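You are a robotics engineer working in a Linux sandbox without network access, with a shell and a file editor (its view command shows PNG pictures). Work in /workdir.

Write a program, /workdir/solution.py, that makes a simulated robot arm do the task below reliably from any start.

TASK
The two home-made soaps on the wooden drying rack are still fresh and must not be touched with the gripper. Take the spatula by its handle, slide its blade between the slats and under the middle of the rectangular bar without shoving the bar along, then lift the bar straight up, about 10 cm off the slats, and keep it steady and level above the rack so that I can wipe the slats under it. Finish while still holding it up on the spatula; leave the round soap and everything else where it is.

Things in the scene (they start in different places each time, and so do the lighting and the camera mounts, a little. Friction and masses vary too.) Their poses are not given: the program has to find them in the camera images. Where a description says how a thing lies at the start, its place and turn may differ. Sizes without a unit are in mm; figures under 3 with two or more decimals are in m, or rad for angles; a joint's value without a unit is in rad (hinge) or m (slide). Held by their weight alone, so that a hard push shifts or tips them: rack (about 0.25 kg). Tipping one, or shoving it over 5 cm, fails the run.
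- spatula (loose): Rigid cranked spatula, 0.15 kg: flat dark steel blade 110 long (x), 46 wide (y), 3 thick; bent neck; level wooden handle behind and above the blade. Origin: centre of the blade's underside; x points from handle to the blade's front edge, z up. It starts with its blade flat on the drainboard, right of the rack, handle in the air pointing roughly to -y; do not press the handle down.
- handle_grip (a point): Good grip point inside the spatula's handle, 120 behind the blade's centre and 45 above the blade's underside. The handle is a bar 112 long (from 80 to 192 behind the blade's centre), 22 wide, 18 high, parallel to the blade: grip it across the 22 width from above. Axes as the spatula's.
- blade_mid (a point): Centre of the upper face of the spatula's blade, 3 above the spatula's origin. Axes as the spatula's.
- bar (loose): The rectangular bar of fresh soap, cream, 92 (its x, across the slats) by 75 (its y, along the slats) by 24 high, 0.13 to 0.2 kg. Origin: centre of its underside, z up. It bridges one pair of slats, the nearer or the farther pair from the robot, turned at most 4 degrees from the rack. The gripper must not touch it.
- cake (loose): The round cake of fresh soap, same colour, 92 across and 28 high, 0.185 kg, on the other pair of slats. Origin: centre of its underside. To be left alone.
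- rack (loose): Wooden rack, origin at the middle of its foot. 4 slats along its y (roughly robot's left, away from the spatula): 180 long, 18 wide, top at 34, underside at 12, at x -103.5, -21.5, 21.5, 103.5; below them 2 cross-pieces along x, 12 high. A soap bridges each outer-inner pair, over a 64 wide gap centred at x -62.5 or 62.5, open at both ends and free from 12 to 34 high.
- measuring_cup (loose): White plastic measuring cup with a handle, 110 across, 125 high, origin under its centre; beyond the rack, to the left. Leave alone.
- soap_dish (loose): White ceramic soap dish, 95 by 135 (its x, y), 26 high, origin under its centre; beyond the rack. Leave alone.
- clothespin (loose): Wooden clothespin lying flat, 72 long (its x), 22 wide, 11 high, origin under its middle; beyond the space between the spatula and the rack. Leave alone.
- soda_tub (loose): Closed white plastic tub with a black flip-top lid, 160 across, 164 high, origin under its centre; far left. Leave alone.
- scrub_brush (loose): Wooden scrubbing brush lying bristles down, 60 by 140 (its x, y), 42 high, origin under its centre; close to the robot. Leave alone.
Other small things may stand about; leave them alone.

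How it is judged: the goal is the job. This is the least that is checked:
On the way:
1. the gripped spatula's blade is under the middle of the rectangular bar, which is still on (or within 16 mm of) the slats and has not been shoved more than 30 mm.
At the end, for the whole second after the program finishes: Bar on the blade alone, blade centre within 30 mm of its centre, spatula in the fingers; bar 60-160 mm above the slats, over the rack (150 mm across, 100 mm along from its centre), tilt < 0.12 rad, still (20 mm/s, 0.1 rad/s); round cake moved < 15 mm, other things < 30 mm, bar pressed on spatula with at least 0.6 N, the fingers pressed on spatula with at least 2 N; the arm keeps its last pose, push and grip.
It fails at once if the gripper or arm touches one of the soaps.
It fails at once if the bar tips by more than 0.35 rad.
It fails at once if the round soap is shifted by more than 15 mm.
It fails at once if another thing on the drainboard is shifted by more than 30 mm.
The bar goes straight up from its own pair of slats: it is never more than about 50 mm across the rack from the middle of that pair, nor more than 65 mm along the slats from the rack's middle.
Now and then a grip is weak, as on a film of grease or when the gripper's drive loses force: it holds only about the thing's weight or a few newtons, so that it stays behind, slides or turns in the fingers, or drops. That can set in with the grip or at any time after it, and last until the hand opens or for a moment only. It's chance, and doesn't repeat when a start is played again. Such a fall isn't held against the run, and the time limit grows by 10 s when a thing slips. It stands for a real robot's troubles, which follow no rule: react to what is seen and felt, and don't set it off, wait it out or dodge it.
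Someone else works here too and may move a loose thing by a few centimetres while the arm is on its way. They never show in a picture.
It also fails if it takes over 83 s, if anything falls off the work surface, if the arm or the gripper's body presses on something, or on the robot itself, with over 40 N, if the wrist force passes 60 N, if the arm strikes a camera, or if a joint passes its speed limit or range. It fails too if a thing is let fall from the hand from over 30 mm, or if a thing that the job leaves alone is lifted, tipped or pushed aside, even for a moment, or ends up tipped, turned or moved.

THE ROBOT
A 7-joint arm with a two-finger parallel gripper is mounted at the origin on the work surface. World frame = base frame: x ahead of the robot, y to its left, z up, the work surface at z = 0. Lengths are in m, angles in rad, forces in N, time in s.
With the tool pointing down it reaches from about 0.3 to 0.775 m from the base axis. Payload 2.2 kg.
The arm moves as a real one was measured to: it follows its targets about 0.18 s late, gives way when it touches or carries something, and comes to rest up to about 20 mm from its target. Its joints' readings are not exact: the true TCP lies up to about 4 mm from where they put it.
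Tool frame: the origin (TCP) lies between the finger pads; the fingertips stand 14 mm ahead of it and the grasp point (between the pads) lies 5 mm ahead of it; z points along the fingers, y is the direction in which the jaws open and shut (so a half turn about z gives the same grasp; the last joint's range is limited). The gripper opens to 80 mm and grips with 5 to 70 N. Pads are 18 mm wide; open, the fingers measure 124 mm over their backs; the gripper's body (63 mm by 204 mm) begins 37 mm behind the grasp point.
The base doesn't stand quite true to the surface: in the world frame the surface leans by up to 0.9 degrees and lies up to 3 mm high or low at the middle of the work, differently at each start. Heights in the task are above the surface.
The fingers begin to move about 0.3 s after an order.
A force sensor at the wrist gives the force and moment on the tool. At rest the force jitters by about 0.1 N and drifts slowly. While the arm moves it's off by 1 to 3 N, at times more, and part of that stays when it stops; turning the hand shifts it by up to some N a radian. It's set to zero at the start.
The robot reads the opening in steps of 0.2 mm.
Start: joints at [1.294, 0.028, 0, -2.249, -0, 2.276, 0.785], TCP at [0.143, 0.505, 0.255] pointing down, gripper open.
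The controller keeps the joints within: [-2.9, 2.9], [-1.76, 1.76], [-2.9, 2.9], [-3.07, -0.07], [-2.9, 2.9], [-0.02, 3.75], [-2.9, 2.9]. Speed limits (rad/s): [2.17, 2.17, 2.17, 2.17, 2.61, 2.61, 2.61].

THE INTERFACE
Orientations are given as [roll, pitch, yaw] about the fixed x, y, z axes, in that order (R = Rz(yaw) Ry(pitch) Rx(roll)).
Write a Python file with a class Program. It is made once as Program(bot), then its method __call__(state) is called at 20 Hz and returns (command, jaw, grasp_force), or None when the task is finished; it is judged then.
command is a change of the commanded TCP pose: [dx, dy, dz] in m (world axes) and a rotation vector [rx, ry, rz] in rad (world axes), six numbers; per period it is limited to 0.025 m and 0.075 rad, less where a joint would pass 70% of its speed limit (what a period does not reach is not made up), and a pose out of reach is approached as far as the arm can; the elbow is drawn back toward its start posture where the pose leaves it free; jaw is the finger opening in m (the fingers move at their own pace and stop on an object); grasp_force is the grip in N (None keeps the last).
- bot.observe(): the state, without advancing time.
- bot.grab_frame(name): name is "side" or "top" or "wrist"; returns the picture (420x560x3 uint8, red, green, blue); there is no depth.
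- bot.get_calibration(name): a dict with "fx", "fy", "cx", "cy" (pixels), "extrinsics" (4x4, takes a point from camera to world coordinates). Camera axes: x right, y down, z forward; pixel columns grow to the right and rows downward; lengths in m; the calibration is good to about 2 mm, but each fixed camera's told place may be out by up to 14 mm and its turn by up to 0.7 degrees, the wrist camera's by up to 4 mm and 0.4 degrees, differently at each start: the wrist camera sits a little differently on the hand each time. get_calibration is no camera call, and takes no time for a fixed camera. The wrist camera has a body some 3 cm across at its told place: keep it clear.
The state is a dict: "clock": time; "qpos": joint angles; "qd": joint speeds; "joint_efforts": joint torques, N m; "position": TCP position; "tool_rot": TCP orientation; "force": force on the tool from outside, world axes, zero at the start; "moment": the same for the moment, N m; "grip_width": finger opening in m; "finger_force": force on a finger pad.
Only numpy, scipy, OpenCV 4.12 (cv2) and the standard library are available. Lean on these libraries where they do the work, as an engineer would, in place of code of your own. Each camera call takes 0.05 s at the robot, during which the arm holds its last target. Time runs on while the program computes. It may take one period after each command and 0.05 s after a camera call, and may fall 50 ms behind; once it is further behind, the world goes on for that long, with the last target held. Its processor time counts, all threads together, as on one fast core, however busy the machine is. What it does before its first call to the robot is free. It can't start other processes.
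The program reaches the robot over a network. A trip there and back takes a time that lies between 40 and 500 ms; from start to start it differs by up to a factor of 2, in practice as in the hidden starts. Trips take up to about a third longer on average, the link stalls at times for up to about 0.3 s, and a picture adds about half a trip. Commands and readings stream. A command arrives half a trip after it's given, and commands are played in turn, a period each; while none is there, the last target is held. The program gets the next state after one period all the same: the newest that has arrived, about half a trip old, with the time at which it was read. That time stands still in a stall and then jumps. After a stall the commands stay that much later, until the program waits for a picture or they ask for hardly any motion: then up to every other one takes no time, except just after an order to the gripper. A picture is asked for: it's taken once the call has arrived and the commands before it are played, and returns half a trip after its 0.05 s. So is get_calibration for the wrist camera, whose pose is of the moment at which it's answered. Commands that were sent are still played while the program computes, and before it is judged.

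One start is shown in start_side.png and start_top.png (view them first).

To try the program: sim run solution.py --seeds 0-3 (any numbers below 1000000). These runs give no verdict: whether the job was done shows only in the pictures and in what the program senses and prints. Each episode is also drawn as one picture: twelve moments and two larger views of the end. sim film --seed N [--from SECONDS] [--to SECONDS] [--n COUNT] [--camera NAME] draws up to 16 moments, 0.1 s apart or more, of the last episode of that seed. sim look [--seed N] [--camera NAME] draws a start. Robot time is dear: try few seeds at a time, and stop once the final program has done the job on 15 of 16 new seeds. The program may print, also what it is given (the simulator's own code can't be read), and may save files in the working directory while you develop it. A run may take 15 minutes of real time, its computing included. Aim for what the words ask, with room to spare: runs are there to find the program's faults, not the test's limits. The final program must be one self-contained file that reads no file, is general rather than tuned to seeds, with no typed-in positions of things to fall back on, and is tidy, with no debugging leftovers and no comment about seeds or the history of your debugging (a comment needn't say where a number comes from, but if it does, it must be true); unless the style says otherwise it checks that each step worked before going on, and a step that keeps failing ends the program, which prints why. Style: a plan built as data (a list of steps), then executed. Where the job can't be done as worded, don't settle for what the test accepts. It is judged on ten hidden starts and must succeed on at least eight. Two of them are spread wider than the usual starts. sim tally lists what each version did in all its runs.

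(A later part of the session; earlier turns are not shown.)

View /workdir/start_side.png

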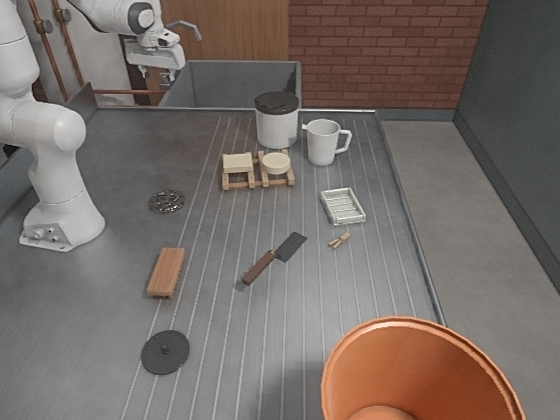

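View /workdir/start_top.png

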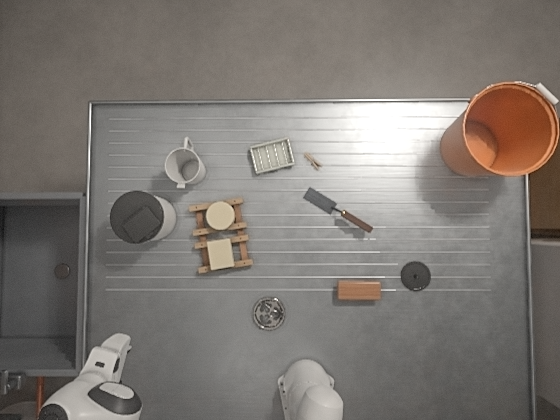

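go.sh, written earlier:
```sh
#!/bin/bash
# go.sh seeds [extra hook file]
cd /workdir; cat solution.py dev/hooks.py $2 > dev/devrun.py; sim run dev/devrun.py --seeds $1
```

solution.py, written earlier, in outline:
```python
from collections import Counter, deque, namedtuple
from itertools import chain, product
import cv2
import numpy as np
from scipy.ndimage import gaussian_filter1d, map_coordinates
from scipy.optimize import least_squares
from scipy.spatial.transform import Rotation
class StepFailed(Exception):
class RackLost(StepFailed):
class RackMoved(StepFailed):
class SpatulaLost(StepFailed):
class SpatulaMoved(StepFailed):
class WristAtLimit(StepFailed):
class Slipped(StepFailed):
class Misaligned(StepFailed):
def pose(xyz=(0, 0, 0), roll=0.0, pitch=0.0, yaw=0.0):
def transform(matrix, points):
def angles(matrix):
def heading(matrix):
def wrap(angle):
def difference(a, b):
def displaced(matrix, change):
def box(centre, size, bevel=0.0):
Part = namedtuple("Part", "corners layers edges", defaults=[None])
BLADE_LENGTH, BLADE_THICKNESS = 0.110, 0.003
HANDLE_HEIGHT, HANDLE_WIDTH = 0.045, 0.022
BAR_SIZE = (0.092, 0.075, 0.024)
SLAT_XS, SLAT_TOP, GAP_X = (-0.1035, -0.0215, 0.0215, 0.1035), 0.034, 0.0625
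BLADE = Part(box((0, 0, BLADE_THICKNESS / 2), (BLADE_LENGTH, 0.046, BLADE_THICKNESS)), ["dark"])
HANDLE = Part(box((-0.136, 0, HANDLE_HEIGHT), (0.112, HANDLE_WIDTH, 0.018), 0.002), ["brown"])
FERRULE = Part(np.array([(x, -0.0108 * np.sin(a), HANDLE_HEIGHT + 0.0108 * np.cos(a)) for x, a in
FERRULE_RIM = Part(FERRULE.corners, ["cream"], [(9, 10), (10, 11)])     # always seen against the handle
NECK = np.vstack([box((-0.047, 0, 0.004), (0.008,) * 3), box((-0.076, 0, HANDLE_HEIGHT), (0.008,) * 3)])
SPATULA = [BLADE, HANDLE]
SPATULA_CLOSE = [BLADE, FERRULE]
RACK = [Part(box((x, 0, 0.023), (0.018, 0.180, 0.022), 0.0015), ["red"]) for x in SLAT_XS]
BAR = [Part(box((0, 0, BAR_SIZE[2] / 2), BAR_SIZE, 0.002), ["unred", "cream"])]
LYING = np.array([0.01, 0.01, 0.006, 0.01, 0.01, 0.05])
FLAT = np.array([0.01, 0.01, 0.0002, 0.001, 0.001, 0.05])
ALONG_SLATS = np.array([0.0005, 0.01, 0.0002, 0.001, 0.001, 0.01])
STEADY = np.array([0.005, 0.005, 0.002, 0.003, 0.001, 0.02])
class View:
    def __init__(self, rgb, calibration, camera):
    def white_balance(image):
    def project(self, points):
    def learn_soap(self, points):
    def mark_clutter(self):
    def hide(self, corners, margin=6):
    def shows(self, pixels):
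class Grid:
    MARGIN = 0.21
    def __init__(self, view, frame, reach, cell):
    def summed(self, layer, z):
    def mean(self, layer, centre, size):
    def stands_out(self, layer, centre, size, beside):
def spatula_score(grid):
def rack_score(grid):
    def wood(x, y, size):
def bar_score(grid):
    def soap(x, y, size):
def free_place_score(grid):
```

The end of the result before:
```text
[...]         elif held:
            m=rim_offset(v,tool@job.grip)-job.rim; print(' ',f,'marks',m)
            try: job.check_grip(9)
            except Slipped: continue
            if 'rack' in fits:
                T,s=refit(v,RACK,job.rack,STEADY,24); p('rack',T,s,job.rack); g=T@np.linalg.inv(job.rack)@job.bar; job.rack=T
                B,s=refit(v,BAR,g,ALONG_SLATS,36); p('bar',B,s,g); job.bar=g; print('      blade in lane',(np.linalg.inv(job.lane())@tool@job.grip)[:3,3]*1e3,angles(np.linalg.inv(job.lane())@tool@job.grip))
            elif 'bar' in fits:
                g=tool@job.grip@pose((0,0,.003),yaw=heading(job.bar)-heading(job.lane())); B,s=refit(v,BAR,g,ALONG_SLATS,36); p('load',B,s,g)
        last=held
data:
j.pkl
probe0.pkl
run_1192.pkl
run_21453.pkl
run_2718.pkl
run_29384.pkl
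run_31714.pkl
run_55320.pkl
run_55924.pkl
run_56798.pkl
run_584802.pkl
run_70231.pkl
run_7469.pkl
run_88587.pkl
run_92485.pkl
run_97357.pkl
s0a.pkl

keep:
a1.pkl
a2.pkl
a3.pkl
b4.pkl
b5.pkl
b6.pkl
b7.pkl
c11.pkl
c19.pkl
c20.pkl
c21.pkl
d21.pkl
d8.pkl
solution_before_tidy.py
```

```bash
cd /workdir && sim film --seed 102 --from 22 --to 33 --n 16 --camera wrist; cp pics/$(ls -t pics | head -1) m_w.png; sim film --seed 102 --from 22 --to 33 --n 16 --camera side;  cp pics/$(ls -t pics | head -1) m_s.png
```

View /workdir/m_w.png

```text
picture: /workdir/pics/part_5_102.png
picture: /workdir/pics/part_6_102.png
```

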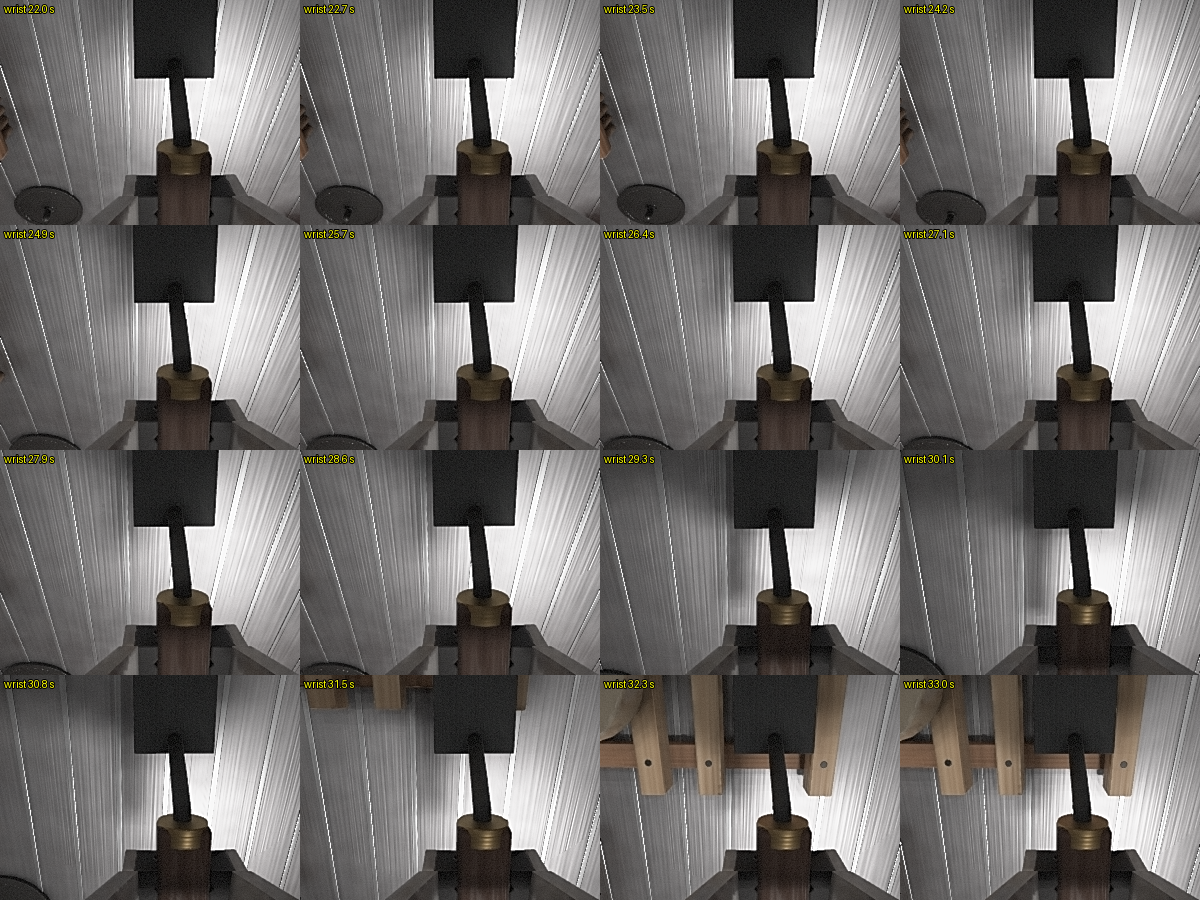

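View /workdir/m_s.png

```bash
cd /workdir && touch dev/verbose && cat > dev/stop.py <<'E'
def _stop(job):
    yield job.arm.command()
RECOVERY[RackLost]=([],Job.take_overview)
_ex=_Prog.execute
def _ex2(self):
    for c in _ex(self):
        yield c
        if self.arm.state['clock']>33.5: return
_Prog.execute=_ex2
E
dev/go.sh 102 dev/stop.py 2>&1 | tail -70
```

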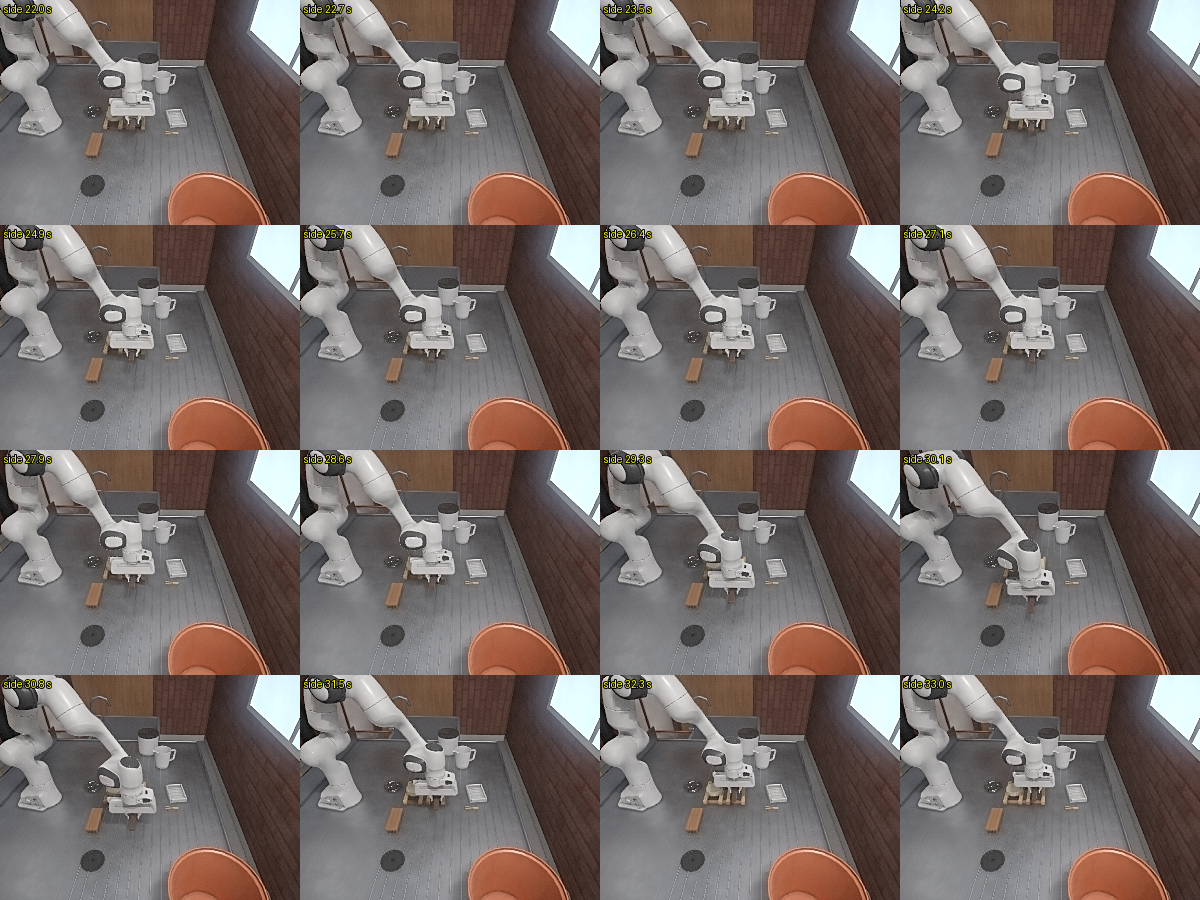

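```text
seed 102: ran (36.52 s, 1.3 s of it while the program computed)
  peaks (forces smoothed over 0.04 s; joint_speed as a share of its limit): {'wrist_N': 3.03, 'joint_speed': 0.38}; upsets: ['spatula was moved 26 mm at 7.2 s']
  printed:
    lag 6 mount [ 0.072 -0.015 -0.078]
    data/run_17257.pkl
      0.1 s  take_overview
           0 rack [447.2  61.2   0. ] [0.    0.    0.025] d [ 2.1 -2.7  0. ] sup [0.74 1.  ]
           0 bar [515.3  65.3  34. ] [0.    0.    0.025] d [ 4.2 -1.6  0. ] sup [0.5  0.42]
      1.3 s  survey_rack
           1 rack [434.6  53.1  -7.3] [ 0.01  -0.003  0.019] d [ 1.2 -3.8 -7.3] sup [1.  0.6]
           1 bar [495.4  55.8  26.9] [ 0.01  -0.003  0.038] d [-1.  -2.1 -0. ] sup [0.92 0.62]
      5.6 s  inspect_spatula
           2 spat [ 564.9 -151.6  -10.3] [-0.003 -0.01   1.795] d [  7.  -11.7  -1.3] sup [0.92 1.  ]
      9.3 s  reach_handle
           3 spat [ 563.7 -151.8  -11.5] [-0.003 -0.01   1.797] d [-1.3 -0.3 -1.2] sup [0.86 1.  ]
           3 spat [ 563.6 -151.8  -11.4] [-0.003 -0.01   1.797] d [-1.3 -0.2 -1.1] sup [0.86 1.  ]
     14.7 s  grip_handle
           4 spat [ 563.  -151.7  -11.2] [-0.006 -0.01   1.79 ] d [-0.7  0.1  0.3] sup [0.83 1.  ] inhand [104.5  -0.   51.3] [-0.004 -0.002  0.007]
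           4 spat [ 562.9 -151.7  -11.3] [-0.006 -0.01   1.79 ] d [-0.7  0.1  0.2] sup [0.81 1.  ] inhand [104.5  -0.   51.4] [-0.004 -0.002  0.007]
           marks 4 0.0 miss 1.7
     16.2 s  raise_spatula
           marks 5 -0.6249999999999796 miss 3.5
     17.7 s  carry_to_rack
           marks 6 -0.37500000000000566 miss 2.1
     19.9 s  confirm_rack
           7 rack [447.4  61.8   0. ] [0.    0.    0.026] d [0.2 0.6 0. ] sup [0.67 1.  ]
           7 bar [515.4  65.2  34. ] [0.    0.    0.027] d [ 4.  -0.3  0. ] sup [0.5  0.42]
     20.4 s  enter_gap
           marks 8 -0.9999999999999979 miss 1.8
     26.7 s  slide_under
           marks 9 0.0 miss 1.3
           9 rack [433.3  54.2  -8.1] [ 0.01  -0.003  0.019] d [-1.3  1.1 -0.8] sup [1.   0.61]
           9 rack [433.2  54.2  -8.1] [ 0.01  -0.003  0.019] d [-1.4  1.1 -0.8] sup [1.  0.6]
           9 bar [494.6  56.7  26.1] [ 0.01  -0.003  0.039] d [ 0.5 -0.3 -0. ] sup [0.9 1. ]
           9 bar [494.6  56.7  26.1] [ 0.01  -0.003  0.039] d [ 0.5 -0.3 -0. ] sup [0.91 1.  ]
     31.8 s  lift_bar
    END blade in rack [63.712 -0.975 69.773] tilt [0.003 0.001] speed 0.0659 0.022
    IN GAP lateral max 4.9 height at bar edge 21.5 23.8
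seed 102 drawn, picture: /workdir/pics/film_26_102.png
1 run
```

```bash
cd /workdir && cp data/run_17257.pkl keep/e102.pkl; sim film --seed 102 --from 22.3 --to 33.3 --n 16 --camera wrist; cp pics/$(ls -t pics | head -1) m_w2.png; sim film --seed 102 --from 22.3 --to 33.3 --n 16 --camera side;  cp pics/$(ls -t pics | head -1) m_s2.png
python3 - <<'E'
import cv2,numpy as np
def t(f,i,box):
    im=cv2.imread(f); r,c=divmod(i,4); a=im[r*225:(r+1)*225,c*300:(c+1)*300]
    x0,y0,x1,y1=box; return cv2.resize(a[y0:y1,x0:x1],None,fx=4,fy=4,interpolation=cv2.INTER_CUBIC)
b=(95,75,175,150)
rows=[np.hstack([t('m_s.png',i,b) for i in idx]) for idx in ([0,3,4,5,6],[7,8,9,10,11])]
rows+=[np.hstack([t('m_s2.png',i,b) for i in [0,3,4,5,6]]),np.hstack([t('m_s.png',i,b) for i in [12,13,14]]+[t('pics/film_25_102.png',i,b) for i in (4,9)])]
cv2.imwrite('m.png',np.vstack(rows))
E
```

View /workdir/m.png

View /workdir/m_w2.png

```text
picture: /workdir/pics/part_7_102.png
picture: /workdir/pics/part_8_102.png
```

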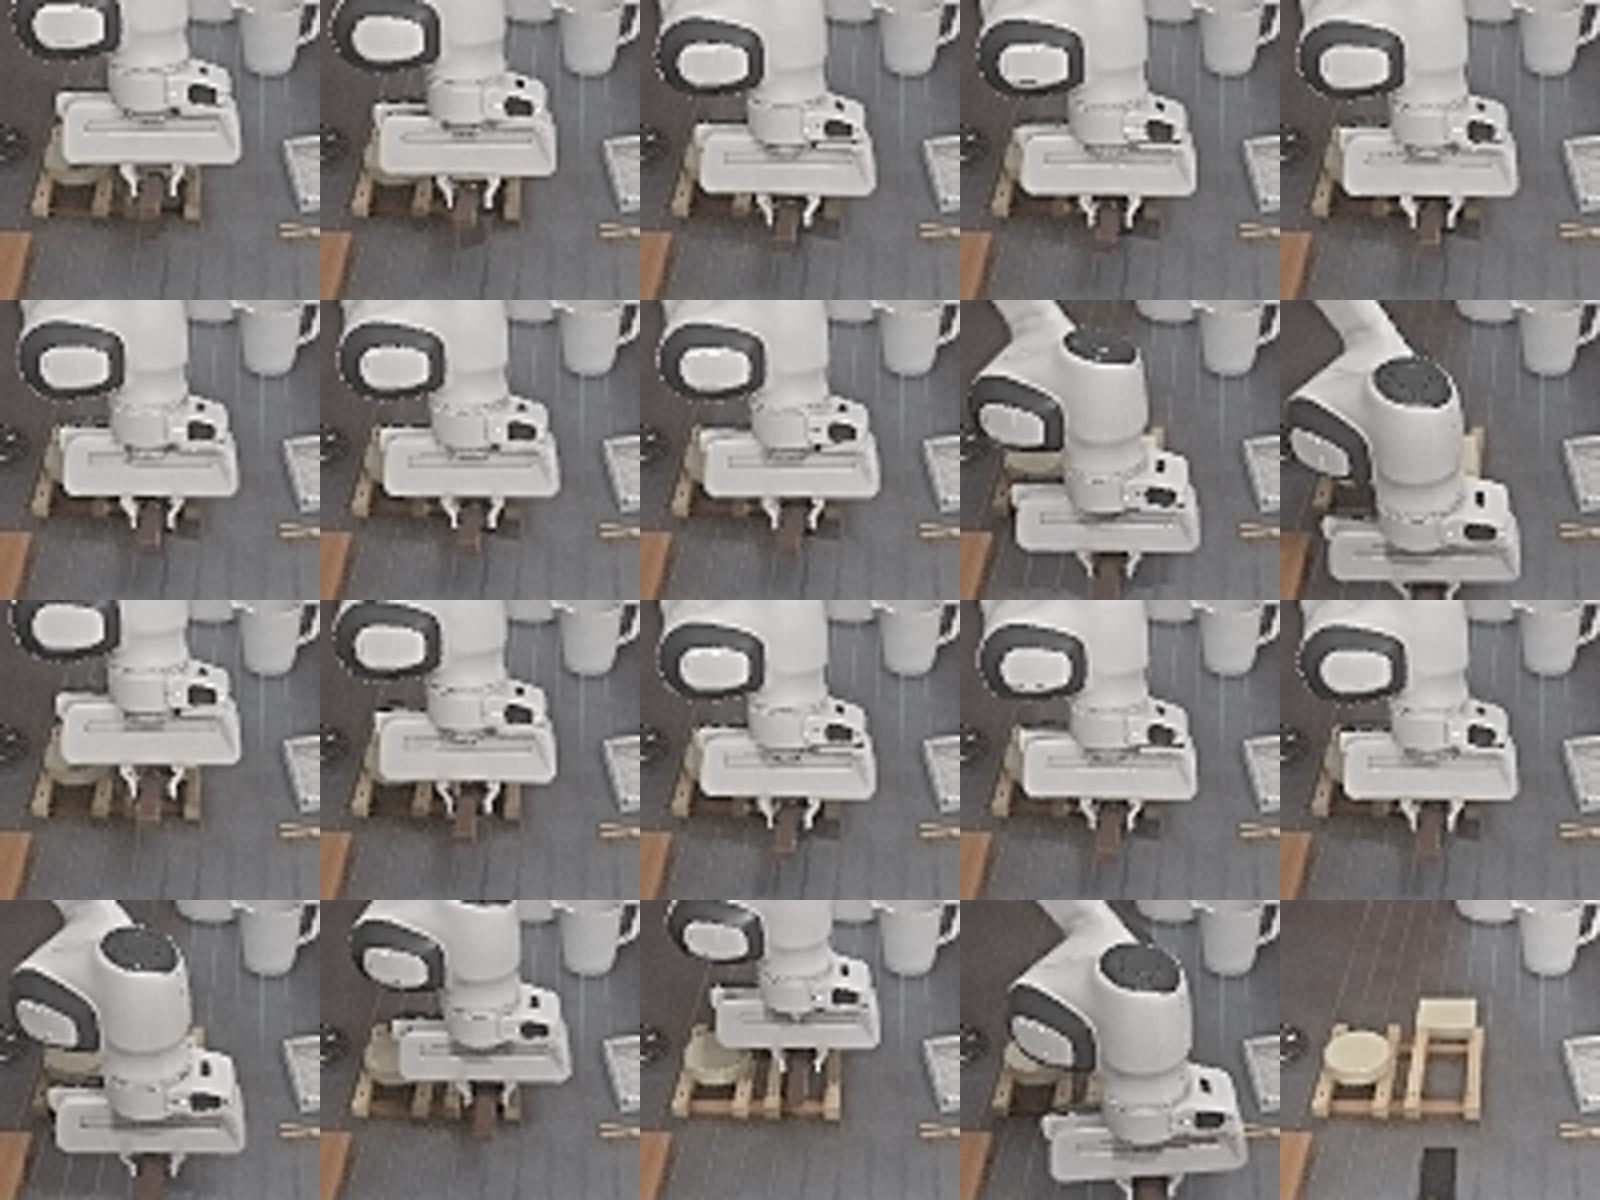

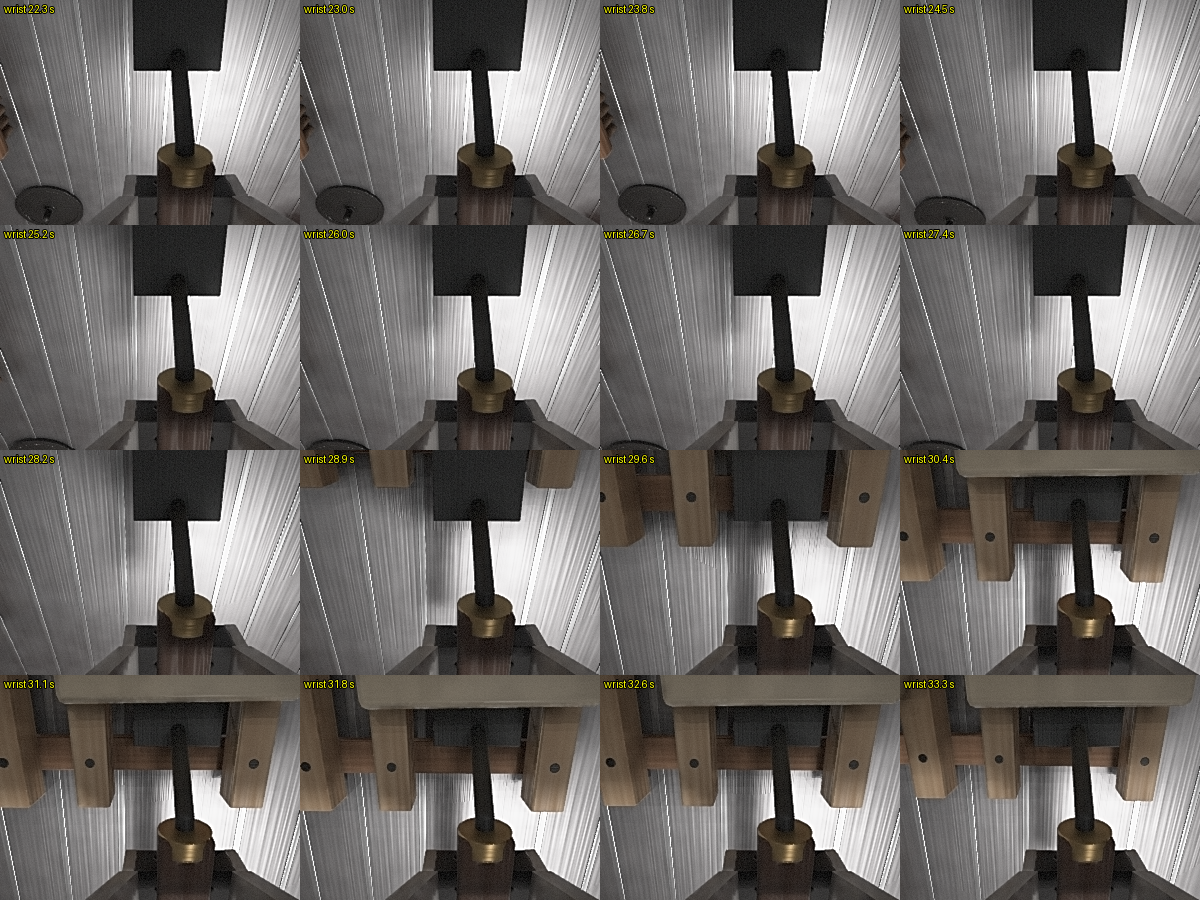

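```bash
cd /workdir && cp m_w.png keep/slip102_wrist.png && cat > dev/t20.py <<'E'
import sys,pickle,glob; sys.path.insert(0,'.')
from solution import *
np.set_printoptions(precision=2,suppress=True,linewidth=220)
def held_views(fn):
    R=pickle.load(open(fn,'rb')); grip=None; M=None
    for f,(n,im,c,cam,st) in enumerate(R['frames']):
        if n=='top': continue
        tool=kinematics(st['qpos']+JOINT_OFFSETS)[0]
        fits={x[1]:x[3] for x in R['fits'] if x[0]==f}
        if st['grip_width']>.03: grip=None; continue
        new=grip is None
        if new:
            if 'spat' not in fits: continue
            v=View(im,c,cam); grip=np.linalg.inv(cam)@fit(v,SPATULA_CLOSE,fits['spat'],STEADY,(5,3),GRIP_POINT)[0]
        yield f,new,im,c,grip,st
def prof(im,c,grip,span=30):
    v=View(im,c,np.eye(4)); p,nn=outline(v,FERRULE_RIM,grip); px=v.project(transform(grip,p))
    off=np.arange(-span,span+.1,.25); rays=px[:,None]+off[:,None]*nn[:,None]
    P=map_coordinates(v.layers['cream'],rays.T[::-1],order=1).T
    D=-16*gaussian_filter1d(P,4,axis=1,order=1)
    return off,P,D,v
if __name__=='__main__':
  tiles=[]
  for fn in sorted(glob.glob('keep/*.pkl')):
    print(fn)
    for f,new,im,c,grip,st in held_views(fn):
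        off,P,D,v=prof(im,c,grip); m=D.mean(0)
        print(' ',f,'NEW' if new else '   ','rim',round(rim_offset(v,grip),2),'mean-peak',off[m.argmax()],m.max().round(2),'second',m[np.abs(off-off[m.argmax()])>4].max().round(2),'per-ray',off[D.argmax(1)],'F',round(st['finger_force']))
        if 'e102' in fn: g102=(c,grip)
  for name in ('keep/slip102_wrist.png','m_w2.png'):
    S=cv2.imread(name)[...,::-1]
    for i in (0,5,10,14,15):
        r,k=divmod(i,4); im=cv2.resize(np.ascontiguousarray(S[r*225:(r+1)*225,k*300:(k+1)*300]),(560,420),interpolation=cv2.INTER_CUBIC)
        off,P,D,v=prof(im,*g102); m=D.mean(0)
        print(name,i,'rim',round(rim_offset(v,g102[1]),2),'mean-peak',off[m.argmax()],m.max().round(2),off[D.argmax(1)])
E
python3 dev/t20.py
```

```text
keep/a1.pkl
  5 NEW rim 0.25 mean-peak -0.25 0.43 second 0.12 per-ray [-1.5  -1.25 -0.5   0.5   0.25  0.25  0.5   0.5   0.25 -0.25 -1.  ] F 69
  6     rim -0.5 mean-peak -0.5 0.46 second 0.13 per-ray [-2.25 -1.25 -0.75  0.   -0.5  -0.5   0.25  0.   -0.5  -0.5  -1.5 ] F 69
  7     rim -0.75 mean-peak -1.0 0.44 second 0.12 per-ray [-2.5  -1.75 -1.25 -0.75 -1.25 -0.75  0.25  0.   -0.5  -0.75 -0.75] F 69
  8     rim -0.75 mean-peak -0.75 0.45 second 0.12 per-ray [-2.25 -1.75 -0.75 -1.   -0.75 -0.75  0.25  0.   -0.5  -0.75 -0.75] F 69
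  9     rim -0.75 mean-peak -1.0 0.44 second 0.14 per-ray [-2.5  -1.75 -1.5  -1.   -0.75 -0.5   0.5  -0.25 -0.25 -0.75 -1.5 ] F 69
  10     rim -1.0 mean-peak -1.0 0.45 second 0.12 per-ray [-2.25 -1.75 -1.   -1.25 -1.   -1.   -0.5   0.   -0.25 -0.25 -1.  ] F 69
  11     rim -2.0 mean-peak -2.0 0.45 second 0.11 per-ray [-3.5  -3.   -2.5  -2.25 -2.   -1.75 -1.   -1.5  -1.25 -2.   -2.5 ] F 69
  12     rim -2.0 mean-peak -2.0 0.46 second 0.11 per-ray [-3.5  -2.75 -2.5  -2.5  -2.5  -2.   -1.25 -1.25 -1.25 -1.5  -2.  ] F 69
  13     rim -2.0 mean-peak -2.0 0.46 second 0.11 per-ray [-3.75 -3.   -2.75 -2.   -2.   -1.75 -1.25 -1.   -1.25 -2.   -2.25] F 69
keep/a2.pkl
  7 NEW rim 0.75 mean-peak 0.5 0.43 second 0.17 per-ray [-0.75  0.25  1.25  0.75  0.75  0.25  1.25  0.75  0.75  0.5   0.  ] F 70
  8     rim 0.25 mean-peak 0.25 0.42 second 0.18 per-ray [-1.    0.5   0.    0.25  0.    0.5   1.    1.75  0.75  0.   -0.25] F 70
  9     rim 0.25 mean-peak 0.5 0.45 second 0.19 per-ray [-1.    0.    0.5   0.25  0.25  0.5   1.    1.    0.75  0.25  0.25] F 70
  10     rim 0.5 mean-peak 0.5 0.44 second 0.19 per-ray [-1.5   0.    0.75  0.5   0.5  -0.25  1.25  1.    1.    0.25  0.5 ] F 70
  11     rim 0.0 mean-peak 0.0 0.44 second 0.16 per-ray [-1.   -0.25  0.    0.   -0.75  0.    0.75  0.75  0.75  0.5   0.  ] F 70
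  12     rim 0.5 mean-peak 0.25 0.44 second 0.17 per-ray [-1.   -0.25  0.5   1.    0.    0.    1.    0.75  0.75  0.75  0.  ] F 70
  13     rim -0.25 mean-peak -0.25 0.44 second 0.17 per-ray [-1.75 -0.25  0.   -0.25 -0.75 -0.5   0.75  0.25  0.    0.25 -0.75] F 70
  14     rim -0.5 mean-peak -0.25 0.43 second 0.18 per-ray [-2.   -0.75 -0.25 -0.5  -0.75 -0.75  0.25  0.    0.25  0.   -1.  ] F 70
  15     rim -0.25 mean-peak -0.25 0.44 second 0.17 per-ray [-1.5  -0.25  0.   -0.5  -0.25 -0.75  0.    0.    0.    0.   -0.5 ] F 70
keep/a3.pkl
  5 NEW rim 0.5 mean-peak 0.5 0.45 second 0.15 per-ray [-2.25 -1.5  -0.75  0.25  0.5   0.25  1.    1.25  1.    1.5   0.75  0.5 ] F 70
  6     rim 0.13 mean-peak 0.25 0.46 second 0.16 per-ray [-2.25 -1.75 -0.75 -0.25  0.    0.25  0.5   1.    1.    0.75  0.5  -0.25] F 70
  7     rim 0.0 mean-peak 0.0 0.45 second 0.14 per-ray [-2.25 -1.5  -0.5   0.    0.    0.5   0.75  0.75  1.25  1.    0.   -0.5 ] F 70
  8     rim 0.25 mean-peak 0.25 0.46 second 0.14 per-ray [-2.   -1.25 -0.25  0.    0.5   0.25  0.5   1.    1.25  1.    0.25  0.  ] F 70
  10     rim 0.25 mean-peak 0.0 0.45 second 0.14 per-ray [-2.5  -1.5  -0.5  -0.25  0.25  0.    0.5   1.25  1.    0.75  0.25  0.25] F 70
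  11     rim 0.25 mean-peak 0.25 0.46 second 0.15 per-ray [-2.   -1.25 -0.75 -0.25  0.25  0.25  0.75  1.25  1.75  1.25  0.5   0.  ] F 70
  12     rim 0.25 mean-peak 0.25 0.46 second 0.15 per-ray [-2.5  -1.5  -0.5   0.    0.25  0.25  0.5   1.    1.    1.25  0.5   0.  ] F 70
  13     rim 0.25 mean-peak 0.25 0.46 second 0.14 per-ray [-2.   -1.25 -0.75  0.    0.25  0.25  0.75  1.25  1.    1.25  0.5  -0.25] F 70
  14     rim -0.13 mean-peak -0.25 0.46 second 0.14 per-ray [-2.5  -2.   -1.   -1.   -0.25 -0.25  0.25  0.5   0.75  1.    0.25  0.  ] F 70
  17 NEW rim 0.25 mean-peak 0.25 0.51 second 0.14 per-ray [-1.5  -0.75  0.5   0.25  0.25  0.25  1.25  0.75  0.25  0.5   0.  ] F 70
  18     rim 0.0 mean-peak 0.0 0.51 second 0.13 per-ray [-1.25 -0.75 -0.25  0.5   0.    0.    0.75  0.5   0.25  0.25 -0.5 ] F 70
  19     rim 0.0 mean-peak 0.0 0.51 second 0.13 per-ray [-1.5  -0.25  0.    0.25  0.    0.    0.5   0.75  0.25 -0.5  -0.5 ] F 70
  20     rim 0.0 mean-peak 0.0 0.53 second 0.13 per-ray [-1.5  -0.75  0.    0.25  0.    0.    0.5   0.75  0.5   0.25 -0.5 ] F 70
  22     rim 0.0 mean-peak -0.25 0.51 second 0.13 per-ray [-1.5  -0.75  0.    0.25  0.   -0.25  0.25  0.75  0.25  0.   -0.5 ] F 70
  23     rim 0.25 mean-peak 0.0 0.52 second 0.13 per-ray [-1.25 -0.5   0.    0.25  0.25  0.25  0.75  0.75  0.75  0.25 -0.5 ] F 70
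keep/b4.pkl
  5 NEW rim 0.75 mean-peak 0.75 0.49 second 0.12 per-ray [ 0.25  0.75  0.75  0.5   0.5   0.75  0.75  1.    1.5   0.25 -0.25] F 33
  6     rim -7.5 mean-peak -7.75 0.53 second 0.11 per-ray [-8.   -7.25 -7.5  -7.75 -8.5  -8.   -7.75 -7.25 -7.   -7.25 -7.5 ] F 70
  9 NEW rim 1.0 mean-peak 1.0 0.49 second 0.13 per-ray [0.   0.5  1.25 1.   0.5  1.   1.5  1.25 1.25 0.75 0.5 ] F 26
  10     rim -7.75 mean-peak -7.75 0.5 second 0.12 per-ray [-8.5  -7.5  -7.75 -8.5  -8.5  -8.25 -7.75 -7.25 -7.25 -7.75 -7.75] F 70
  13 NEW rim 0.75 mean-peak 0.75 0.5 second 0.13 per-ray [-0.25  0.25  0.75  1.25  0.75  0.5   0.75  1.    0.75  0.75  0.25] F 70
  14     rim 0.5 mean-peak 0.5 0.5 second 0.13 per-ray [-0.5   0.75  0.5   1.    0.25  0.    0.75  0.75  0.75  0.    0.25] F 70
  15     rim 0.5 mean-peak 0.5 0.45 second 0.14 per-ray [-1.5  -0.5  -0.5  -0.25  0.5   0.5   0.75  0.75  1.    0.75  1.5 ] F 70
  16     rim 0.25 mean-peak 0.0 0.43 second 0.18 per-ray [-1.25 -0.5  -0.75 -0.25  0.25  0.5  -0.5   0.5   0.75  2.    0.75] F 70
  17     rim 0.25 mean-peak -0.25 0.43 second 0.23 per-ray [-1.5  -0.75 -0.75 -0.75  0.5  -0.5   1.75  0.25  1.    0.25  0.5 ] F 70
  18     rim 0.5 mean-peak 0.0 0.43 second 0.19 per-ray [-1.25 -0.5  -0.75  0.75  0.    0.75  0.25  1.    0.75  0.5   2.25] F 70
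  19     rim -0.5 mean-peak -0.75 0.43 second 0.2 per-ray [-2.   -1.75 -0.25 -0.5  -1.   -1.    0.5  -0.5   0.25 -0.5  -0.25] F 70
  20     rim -1.0 mean-peak -0.75 0.43 second 0.17 per-ray [-2.25 -1.75 -1.25 -1.   -1.25 -0.25 -0.75  0.   -1.25  0.25 -0.25] F 70
  21     rim -0.75 mean-peak -0.75 0.45 second 0.18 per-ray [-2.   -1.5  -0.75 -1.25 -1.   -1.   -0.25 -0.25 -0.25 -0.25 -0.75] F 70
keep/b5.pkl
  5 NEW rim 0.25 mean-peak 1.75 0.44 second 0.35 per-ray [ -0.75   0.   -25.25  -5.75  -7.     1.5    2.     1.75   2.    -0.5    0.25] F 70
  6     rim -0.25 mean-peak 1.25 0.44 second 0.36 per-ray [ -0.75  -0.25 -25.   -13.5   -7.25   1.     1.75   0.5   -0.5    1.75  -0.25] F 70
  7     rim 0.25 mean-peak 0.75 0.42 second 0.21 per-ray [-1.75 -1.   -0.75 -0.75 -0.5   0.25  1.75  1.5   1.75  1.5   1.  ] F 70
  8     rim 0.75 mean-peak 1.0 0.45 second 0.21 per-ray [-1.5  -0.75 -0.25  0.    0.75  0.5   1.75  1.75  2.25  1.75  0.75] F 70
  9     rim 0.5 mean-peak 0.75 0.44 second 0.2 per-ray [ -1.25  -0.75  -0.25  -0.25  -0.25   0.5    1.75   1.75 -25.     1.5    1.  ] F 70
  10     rim -0.25 mean-peak 1.0 0.44 second 0.36 per-ray [-1.5  -1.25 -0.25  0.25 -0.25  1.    1.75 -9.75 -9.5   1.75  0.75] F 70
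  11     rim -1.0 mean-peak 0.5 0.44 second 0.25 per-ray [ -2.25  -1.5   -1.25  -0.75  -1.     0.     0.75 -23.   -22.75   1.     0.25] F 70
  12     rim 0.0 mean-peak 0.25 0.45 second 0.19 per-ray [-2.   -1.5  -1.   -0.75 -0.75  0.    1.    1.    1.25  1.    0.  ] F 70
  13     rim 0.0 mean-peak 0.25 0.43 second 0.19 per-ray [ -1.75  -1.5   -1.25  -1.25  -0.75   0.     1.     1.25 -16.75   1.     0.5 ] F 70
keep/b6.pkl
  7 NEW rim -0.25 mean-peak -0.5 0.44 second 0.25 per-ray [-1.5  -1.25 -0.25 -0.25 -0.5  -1.25 -1.5   2.25  0.5   0.5  -0.25] F 70
  8     rim -0.75 mean-peak -0.75 0.44 second 0.24 per-ray [-2.   -1.25 -1.25 -1.25 -0.25 -0.75 -0.25  1.5   0.    0.   -1.  ] F 70
  9     rim -1.25 mean-peak -1.25 0.43 second 0.24 per-ray [-2.   -1.5  -1.25 -1.5   1.75 -0.25  0.   -0.75 -1.25 -0.75 -1.5 ] F 70
  10     rim -0.5 mean-peak -0.5 0.48 second 0.11 per-ray [-2.25 -1.5  -0.5  -1.   -0.5  -1.    0.   -0.5  -0.25 -0.25  0.  ] F 70
  11     rim -1.0 mean-peak -1.0 0.48 second 0.19 per-ray [-2.   -1.75 -1.   -1.   -1.5  -1.25 -0.75 -0.25 -0.5  -0.25 -1.25] F 70
  12     rim -1.0 mean-peak -0.75 0.5 second 0.13 per-ray [-1.75 -1.5  -1.   -1.   -1.   -0.75 -0.25 -0.25  0.   -0.25 -1.  ] F 70
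  13     rim -1.25 mean-peak -1.25 0.5 second 0.11 per-ray [-2.75 -2.   -1.25 -1.75 -1.5  -1.5  -0.5  -0.75 -0.5  -0.75 -1.25] F 70
  14     rim -1.0 mean-peak -1.25 0.49 second 0.12 per-ray [-2.5  -2.5  -2.   -1.   -1.5  -1.   -0.75 -1.    0.25 -1.   -1.  ] F 70
  15     rim -1.25 mean-peak -1.5 0.49 second 0.14 per-ray [-2.5  -2.25 -1.75 -1.25 -1.25 -1.5  -1.   -1.5  -1.25 -0.75 -1.  ] F 70
keep/b7.pkl
  5 NEW rim 0.5 mean-peak 0.5 0.39 second 0.21 per-ray [0.   0.   0.5  0.5  0.   0.75 0.75 1.25 0.5  3.5  3.5 ] F 70
  6     rim 1.25 mean-peak 0.0 0.37 second 0.23 per-ray [-0.5  -0.25  1.25  0.5  -0.25  1.25  1.5   0.5   3.5   3.5   3.  ] F 70
  7     rim 0.25 mean-peak 0.5 0.47 second 0.13 per-ray [-0.25  0.25  0.25  0.25  0.25  0.75  1.    1.5   1.    0.   -0.25] F 70
  8     rim 0.75 mean-peak 1.0 0.49 second 0.13 per-ray [-0.25  0.25  0.75  0.75  0.75  0.75  1.75  1.5   1.75  0.75  0.25] F 70
  9     rim 0.25 mean-peak 0.5 0.4 second 0.14 per-ray [-0.25  0.    0.    0.    0.25  1.    2.5   2.    1.75  0.25 -0.5 ] F 70
  10     rim 0.75 mean-peak 0.75 0.48 second 0.12 per-ray [-0.5   0.    0.5   0.75  0.25  1.    2.25  1.5   1.25  1.    0.25] F 70
  11     rim 0.25 mean-peak 0.5 0.5 second 0.11 per-ray [-0.75 -0.25  0.    0.25  0.    0.25  1.    1.    1.    0.75 -0.25] F 70
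  12     rim 0.25 mean-peak 0.5 0.49 second 0.11 per-ray [-0.5  -0.25  0.25  0.25 -0.25  0.25  0.75  1.    1.    1.    0.5 ] F 70
  13     rim 0.0 mean-peak 0.25 0.49 second 0.11 per-ray [-0.75 -0.5  -0.25  0.5  -0.25  0.5   0.75  1.    1.    0.   -0.75] F 70
keep/c11.pkl
  4 NEW rim 0.5 mean-peak 0.5 0.46 second 0.15 per-ray [-0.5   0.5   0.75  1.    1.25  0.5   1.25  0.75  0.5  -0.25 -0.25] F 70
  5     rim 0.25 mean-peak 0.25 0.48 second 0.15 per-ray [-0.75  0.25  0.25  0.25  0.5   0.5   0.75  0.75 -0.5   0.25 -0.75] F 70
  6     rim 0.75 mean-peak 1.25 0.45 second 0.22 per-ray [-2.   -1.75  3.    2.25  0.75  1.    0.75  0.25  1.5   0.    1.75] F 70
  8     rim 0.25 mean-peak 0.5 0.41 second 0.2 per-ray [-2.5  -1.5   0.25 -1.    1.5  -2.    0.5   0.25  2.75  1.25  2.  ] F 70
  9     rim 1.0 mean-peak 1.25 0.42 second 0.22 per-ray [-2.25 -1.75 -2.5   2.5   0.75  0.25  1.    2.25  1.5   1.    1.  ] F 70
  12 NEW rim 0.25 mean-peak -0.25 0.41 second 0.25 per-ray [-1.25 -0.75  4.    2.75  1.5  -0.75  0.25  0.    1.25  2.25  0.25] F 70
  13     rim 0.0 mean-peak -0.25 0.46 second 0.26 per-ray [-1.5   3.25 -1.   -1.   -0.75  0.25  0.75  1.    1.    0.   -0.5 ] F 70
  14     rim 0.5 mean-peak -0.75 0.42 second 0.33 per-ray [-1.25 -0.75 -1.    3.25  2.5  -1.    3.5   0.5   2.75  0.5   2.5 ] F 70
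  16     rim -0.75 mean-peak -0.25 0.4 second 0.27 per-ray [-1.5  -1.   -0.75 -1.   -2.   -1.   -0.25  3.75  1.25  0.75  2.  ] F 70
  17     rim 1.25 mean-peak -0.25 0.39 second 0.23 per-ray [-1.25 -1.   -1.   -0.5   2.25  1.75  2.5   1.25  2.75  0.75  2.5 ] F 70
  18     rim 0.25 mean-peak 0.25 0.39 second 0.17 per-ray [-2.25 -1.5  -0.75 -1.5  -1.75  0.25  0.5   0.75  0.5   0.75  1.75] F 70
keep/c19.pkl
  5 NEW rim 1.75 mean-peak -0.25 0.47 second 0.32 per-ray [-0.75  0.25 -0.25 -0.75  1.75  2.25  3.75  2.    2.5   1.25  3.  ] F 70
  6     rim -0.25 mean-peak -0.75 0.47 second 0.31 per-ray [-1.   -1.25  0.25 -0.75  1.5  -1.25  1.25  1.5  -0.5  -0.25  2.75] F 70
  9 NEW rim 0.75 mean-peak 0.5 0.49 second 0.15 per-ray [-0.5  -0.5  -0.75  0.   -0.25  1.    1.    1.5   0.75  1.    1.75] F 70
  10     rim 0.25 mean-peak -0.25 0.46 second 0.25 per-ray [-0.25 -0.75  0.75 -0.5   0.25 -0.75  2.    0.5   3.25  0.25  3.  ] F 70
  11     rim 1.0 mean-peak 0.75 0.54 second 0.21 per-ray [-0.75  0.25  1.    0.75  1.25  1.25  1.5   2.75  0.    2.   -0.25] F 70
  13     rim 0.75 mean-peak 1.5 0.52 second 0.37 per-ray [-1.25 -0.25  0.25  2.    2.25  2.    2.5   2.25  0.75  0.25 -0.5 ] F 70
  14     rim 0.75 mean-peak 1.0 0.55 second 0.25 per-ray [-0.25  0.    0.5   2.5   2.    1.5   2.    2.75  0.25  0.75  0.  ] F 70
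  15     rim 0.25 mean-peak 0.25 0.53 second 0.24 per-ray [-1.   -0.5   0.    0.25  1.25  1.25  1.5   0.5   0.25  0.25 -0.5 ] F 70
keep/c20.pkl
  4 NEW rim 0.75 mean-peak 0.5 0.42 second 0.16 per-ray [-0.5  -0.5   0.5   0.75  1.    0.75  3.    2.25  1.5   3.25 -1.5 ] F 70
  5     rim 0.75 mean-peak 0.75 0.43 second 0.16 per-ray [-0.75 -0.25  0.75  1.    0.75  0.75  1.    0.25  1.5   0.25  2.  ] F 70
  6     rim -0.25 mean-peak -0.5 0.39 second 0.2 per-ray [-1.5  -1.5  -0.75  0.75 -1.75 -0.25  1.5   0.5   2.25  1.   -0.75] F 70
  8     rim 0.5 mean-peak -0.25 0.42 second 0.22 per-ray [-1.5  -0.75 -1.    2.75 -1.    0.75  1.    0.75  3.25  0.25  0.5 ] F 70
  11 NEW rim -0.25 mean-peak -0.5 0.41 second 0.22 per-ray [-1.5  -1.   -1.   -0.25 -0.5  -0.25  0.    3.25 -0.75 -0.25 -0.25] F 70
  12     rim -0.5 mean-peak -0.75 0.41 second 0.21 per-ray [-1.25 -1.5  -0.75 -0.5   0.75 -1.    2.25  0.5  -1.   -0.5  -0.5 ] F 70
  13     rim 0.0 mean-peak -0.5 0.39 second 0.22 per-ray [-1.75 -0.75 -0.5   0.   -1.25  2.5  -0.5   0.25  3.    1.25  0.5 ] F 70
  15     rim -0.5 mean-peak -0.5 0.4 second 0.23 per-ray [-0.75 -1.25 -0.5   0.5  -1.   -0.5   0.5   3.25  1.25  1.5  -0.75] F 70
  16     rim -0.5 mean-peak -0.5 0.39 second 0.23 per-ray [-1.   -1.    1.25 -0.5   2.75 -0.5   1.   -0.5  -0.5   0.25 -1.  ] F 70
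  17     rim -0.25 mean-peak 0.0 0.41 second 0.15 per-ray [-1.75 -1.   -1.25  0.   -0.25 -0.75  0.75  2.5   1.5   1.5  -1.5 ] F 70
keep/c21.pkl
keep/d21.pkl
  4 NEW rim -0.75 mean-peak -0.75 0.4 second 0.21 per-ray [-1.25 -0.75 -0.5  -0.5  -1.   -1.75 -1.   -0.25  2.5  -0.75 -1.75] F 70
  5     rim -1.0 mean-peak -1.0 0.42 second 0.23 per-ray [-1.5  -1.25 -1.   -0.5  -1.25 -1.5  -1.   -0.25 -0.5  -1.25 -1.  ] F 70
  6     rim 0.5 mean-peak 0.5 0.47 second 0.17 per-ray [-0.75 -0.25  0.75  0.75  0.5  -5.    1.25  0.75  1.    0.   -0.75] F 70
  8     rim 0.5 mean-peak 0.5 0.46 second 0.19 per-ray [-0.75  0.25  0.5   0.5   1.    1.25  1.25  1.    0.    0.   -0.5 ] F 70
  11 NEW rim 0.25 mean-peak 0.5 0.48 second 0.17 per-ray [-0.75 -0.25  0.25  0.25  0.5   0.75  1.25  0.75  0.5  -0.5  -0.75] F 70
  12     rim 0.25 mean-peak 0.0 0.48 second 0.17 per-ray [-1.   -0.5   0.    0.25  0.25  0.25  0.75  0.5   0.25 -0.25 -1.  ] F 70
  13     rim 0.25 mean-peak 0.25 0.48 second 0.17 per-ray [-1.   -0.5   0.    0.25  0.25  0.5   1.    0.5   0.25 -0.25 -0.75] F 70
  15     rim 0.5 mean-peak 0.25 0.45 second 0.19 per-ray [-0.75 -0.25  0.5   0.75  0.75  1.    1.    0.25  1.   -0.25 -1.25] F 70
  16     rim 0.5 mean-peak 0.25 0.49 second 0.17 per-ray [-1.   -0.25  0.25  0.5   0.5   0.75  1.    0.75  1.    0.25 -0.5 ] F 70
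  17     rim 0.0 mean-peak 0.0 0.5 second 0.16 per-ray [-1.25 -0.5  -0.25  0.25  0.    0.25  0.75  0.5   0.    0.   -1.  ] F 70
keep/d8.pkl
  6 NEW rim 2.0 mean-peak 2.25 0.43 second 0.3 per-ray [-1.    0.75  2.5  -0.5  -1.25  1.    3.25  3.    3.25  2.    2.  ] F 70
  7     rim 1.0 mean-peak 2.0 0.38 second 0.27 per-ray [-0.75 -0.5  -0.5  -0.75 -1.    1.5   2.5   2.25  3.5   1.    2.25] F 70
  10 NEW rim 1.5 mean-peak 1.25 0.43 second 0.21 per-ray [-1.   -0.5   5.25  2.5  -1.    0.5   1.75  1.5   1.5   3.    2.25] F 70
  11     rim 1.0 mean-peak 1.5 0.41 second 0.26 per-ray [-1.5  -1.5   3.   -0.25 -0.75  0.5   1.    3.    1.75  1.75  2.  ] F 70
  12     rim 0.75 mean-peak 0.75 0.41 second 0.18 per-ray [-1.5  -0.5   0.25 -0.75  2.5   0.75  0.    1.75  2.5   2.5   2.  ] F 70
  14     rim 0.75 mean-peak 0.25 0.4 second 0.18 per-ray [-0.5  -0.5  -1.5  -0.25  0.25  3.5   4.5   2.25  0.75  2.25  1.25] F 70
  15     rim 1.25 mean-peak 1.0 0.45 second 0.19 per-ray [-0.5   0.    1.    0.25  1.75 -0.5   1.25  2.75  3.5   1.5   1.75] F 70
  16     rim 0.75 mean-peak 0.75 0.53 second 0.19 per-ray [-1.5  -1.    1.    0.5   1.   -0.75  0.5   0.75  1.75  0.75  2.25] F 70
keep/e102.pkl
  4 NEW rim 0.25 mean-peak 0.0 0.44 second 0.22 per-ray [-0.5   0.25  1.5   1.25  1.5   0.25  0.   -0.25 -0.75 -0.5   0.25] F 70
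  5     rim -0.75 mean-peak -0.5 0.45 second 0.17 per-ray [-1.25 -0.75 -0.5   0.5  -0.25  0.25 -0.25 -0.75 -1.   -1.   -1.75] F 70
  6     rim -0.5 mean-peak -0.5 0.45 second 0.2 per-ray [-0.75  0.   -0.25  0.   -0.5  -1.   -0.75 -0.5  -0.25  1.   -0.75] F 70
  8     rim -1.0 mean-peak -1.0 0.43 second 0.29 per-ray [-1.25 -0.75 -0.5  -1.   -0.75  3.5  -1.5  -1.   -1.   -1.25 -1.5 ] F 70
  9     rim -0.25 mean-peak 0.0 0.48 second 0.2 per-ray [-0.5  -0.25  0.25  0.25  0.   -0.25 -0.75  0.25  0.25 -0.25 -1.25] F 70
keep/slip102_wrist.png 0 rim 5.75 mean-peak -19.25 0.38 [-27.75 -19.75 -19.5  -19.75 -20.25 -21.   -19.25 -19.25 -18.5  -18.25 -19.  ]
keep/slip102_wrist.png 5 rim -2.75 mean-peak -18.0 0.32 [-18.75 -18.5  -18.25 -19.25 -26.25 -26.5  -19.25 -24.75 -17.25 -17.   -17.5 ]
keep/slip102_wrist.png 10 rim 2.75 mean-peak -19.5 0.52 [-27.   -19.5  -19.5  -20.   -20.75 -20.5  -19.75 -18.75 -18.75 -18.5  -18.5 ]
keep/slip102_wrist.png 14 rim 7.12 mean-peak -19.75 0.52 [-19.5  -20.   -19.   -19.75 -20.75 -20.75 -19.75 -18.25 -18.5  -17.25 -18.75]
keep/slip102_wrist.png 15 rim 6.5 mean-peak -19.75 0.53 [-20.75 -19.75 -19.   -20.   -20.5  -20.5  -19.75 -18.25 -18.5  -17.25 -18.25]
m_w2.png 0 rim 4.0 mean-peak 4.5 0.39 [-2.5  -2.5   4.75 -2.75  4.25  4.5   5.75  5.5   4.    4.    2.5 ]
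m_w2.png 5 rim 4.25 mean-peak 4.25 0.37 [ 4.25 -2.5   5.   -2.5   4.5   4.5   5.    5.75 -1.75 -3.    2.75]
m_w2.png 10 rim 1.25 mean-peak 4.25 0.35 [-3.25 -0.5   0.    4.5   4.25  5.5   4.5   0.5   2.75  1.25 -2.  ]
m_w2.png 14 rim -0.75 mean-peak 4.5 0.37 [-2.75 -0.75 -0.75  4.5   4.    5.    4.75  3.5  -2.25 -1.75 -0.75]
m_w2.png 15 rim -1.0 mean-peak 3.75 0.26 [-2.75 -1.5  -1.    2.25  4.    4.75  4.75 -3.75 -3.5   3.5  -3.25]
```

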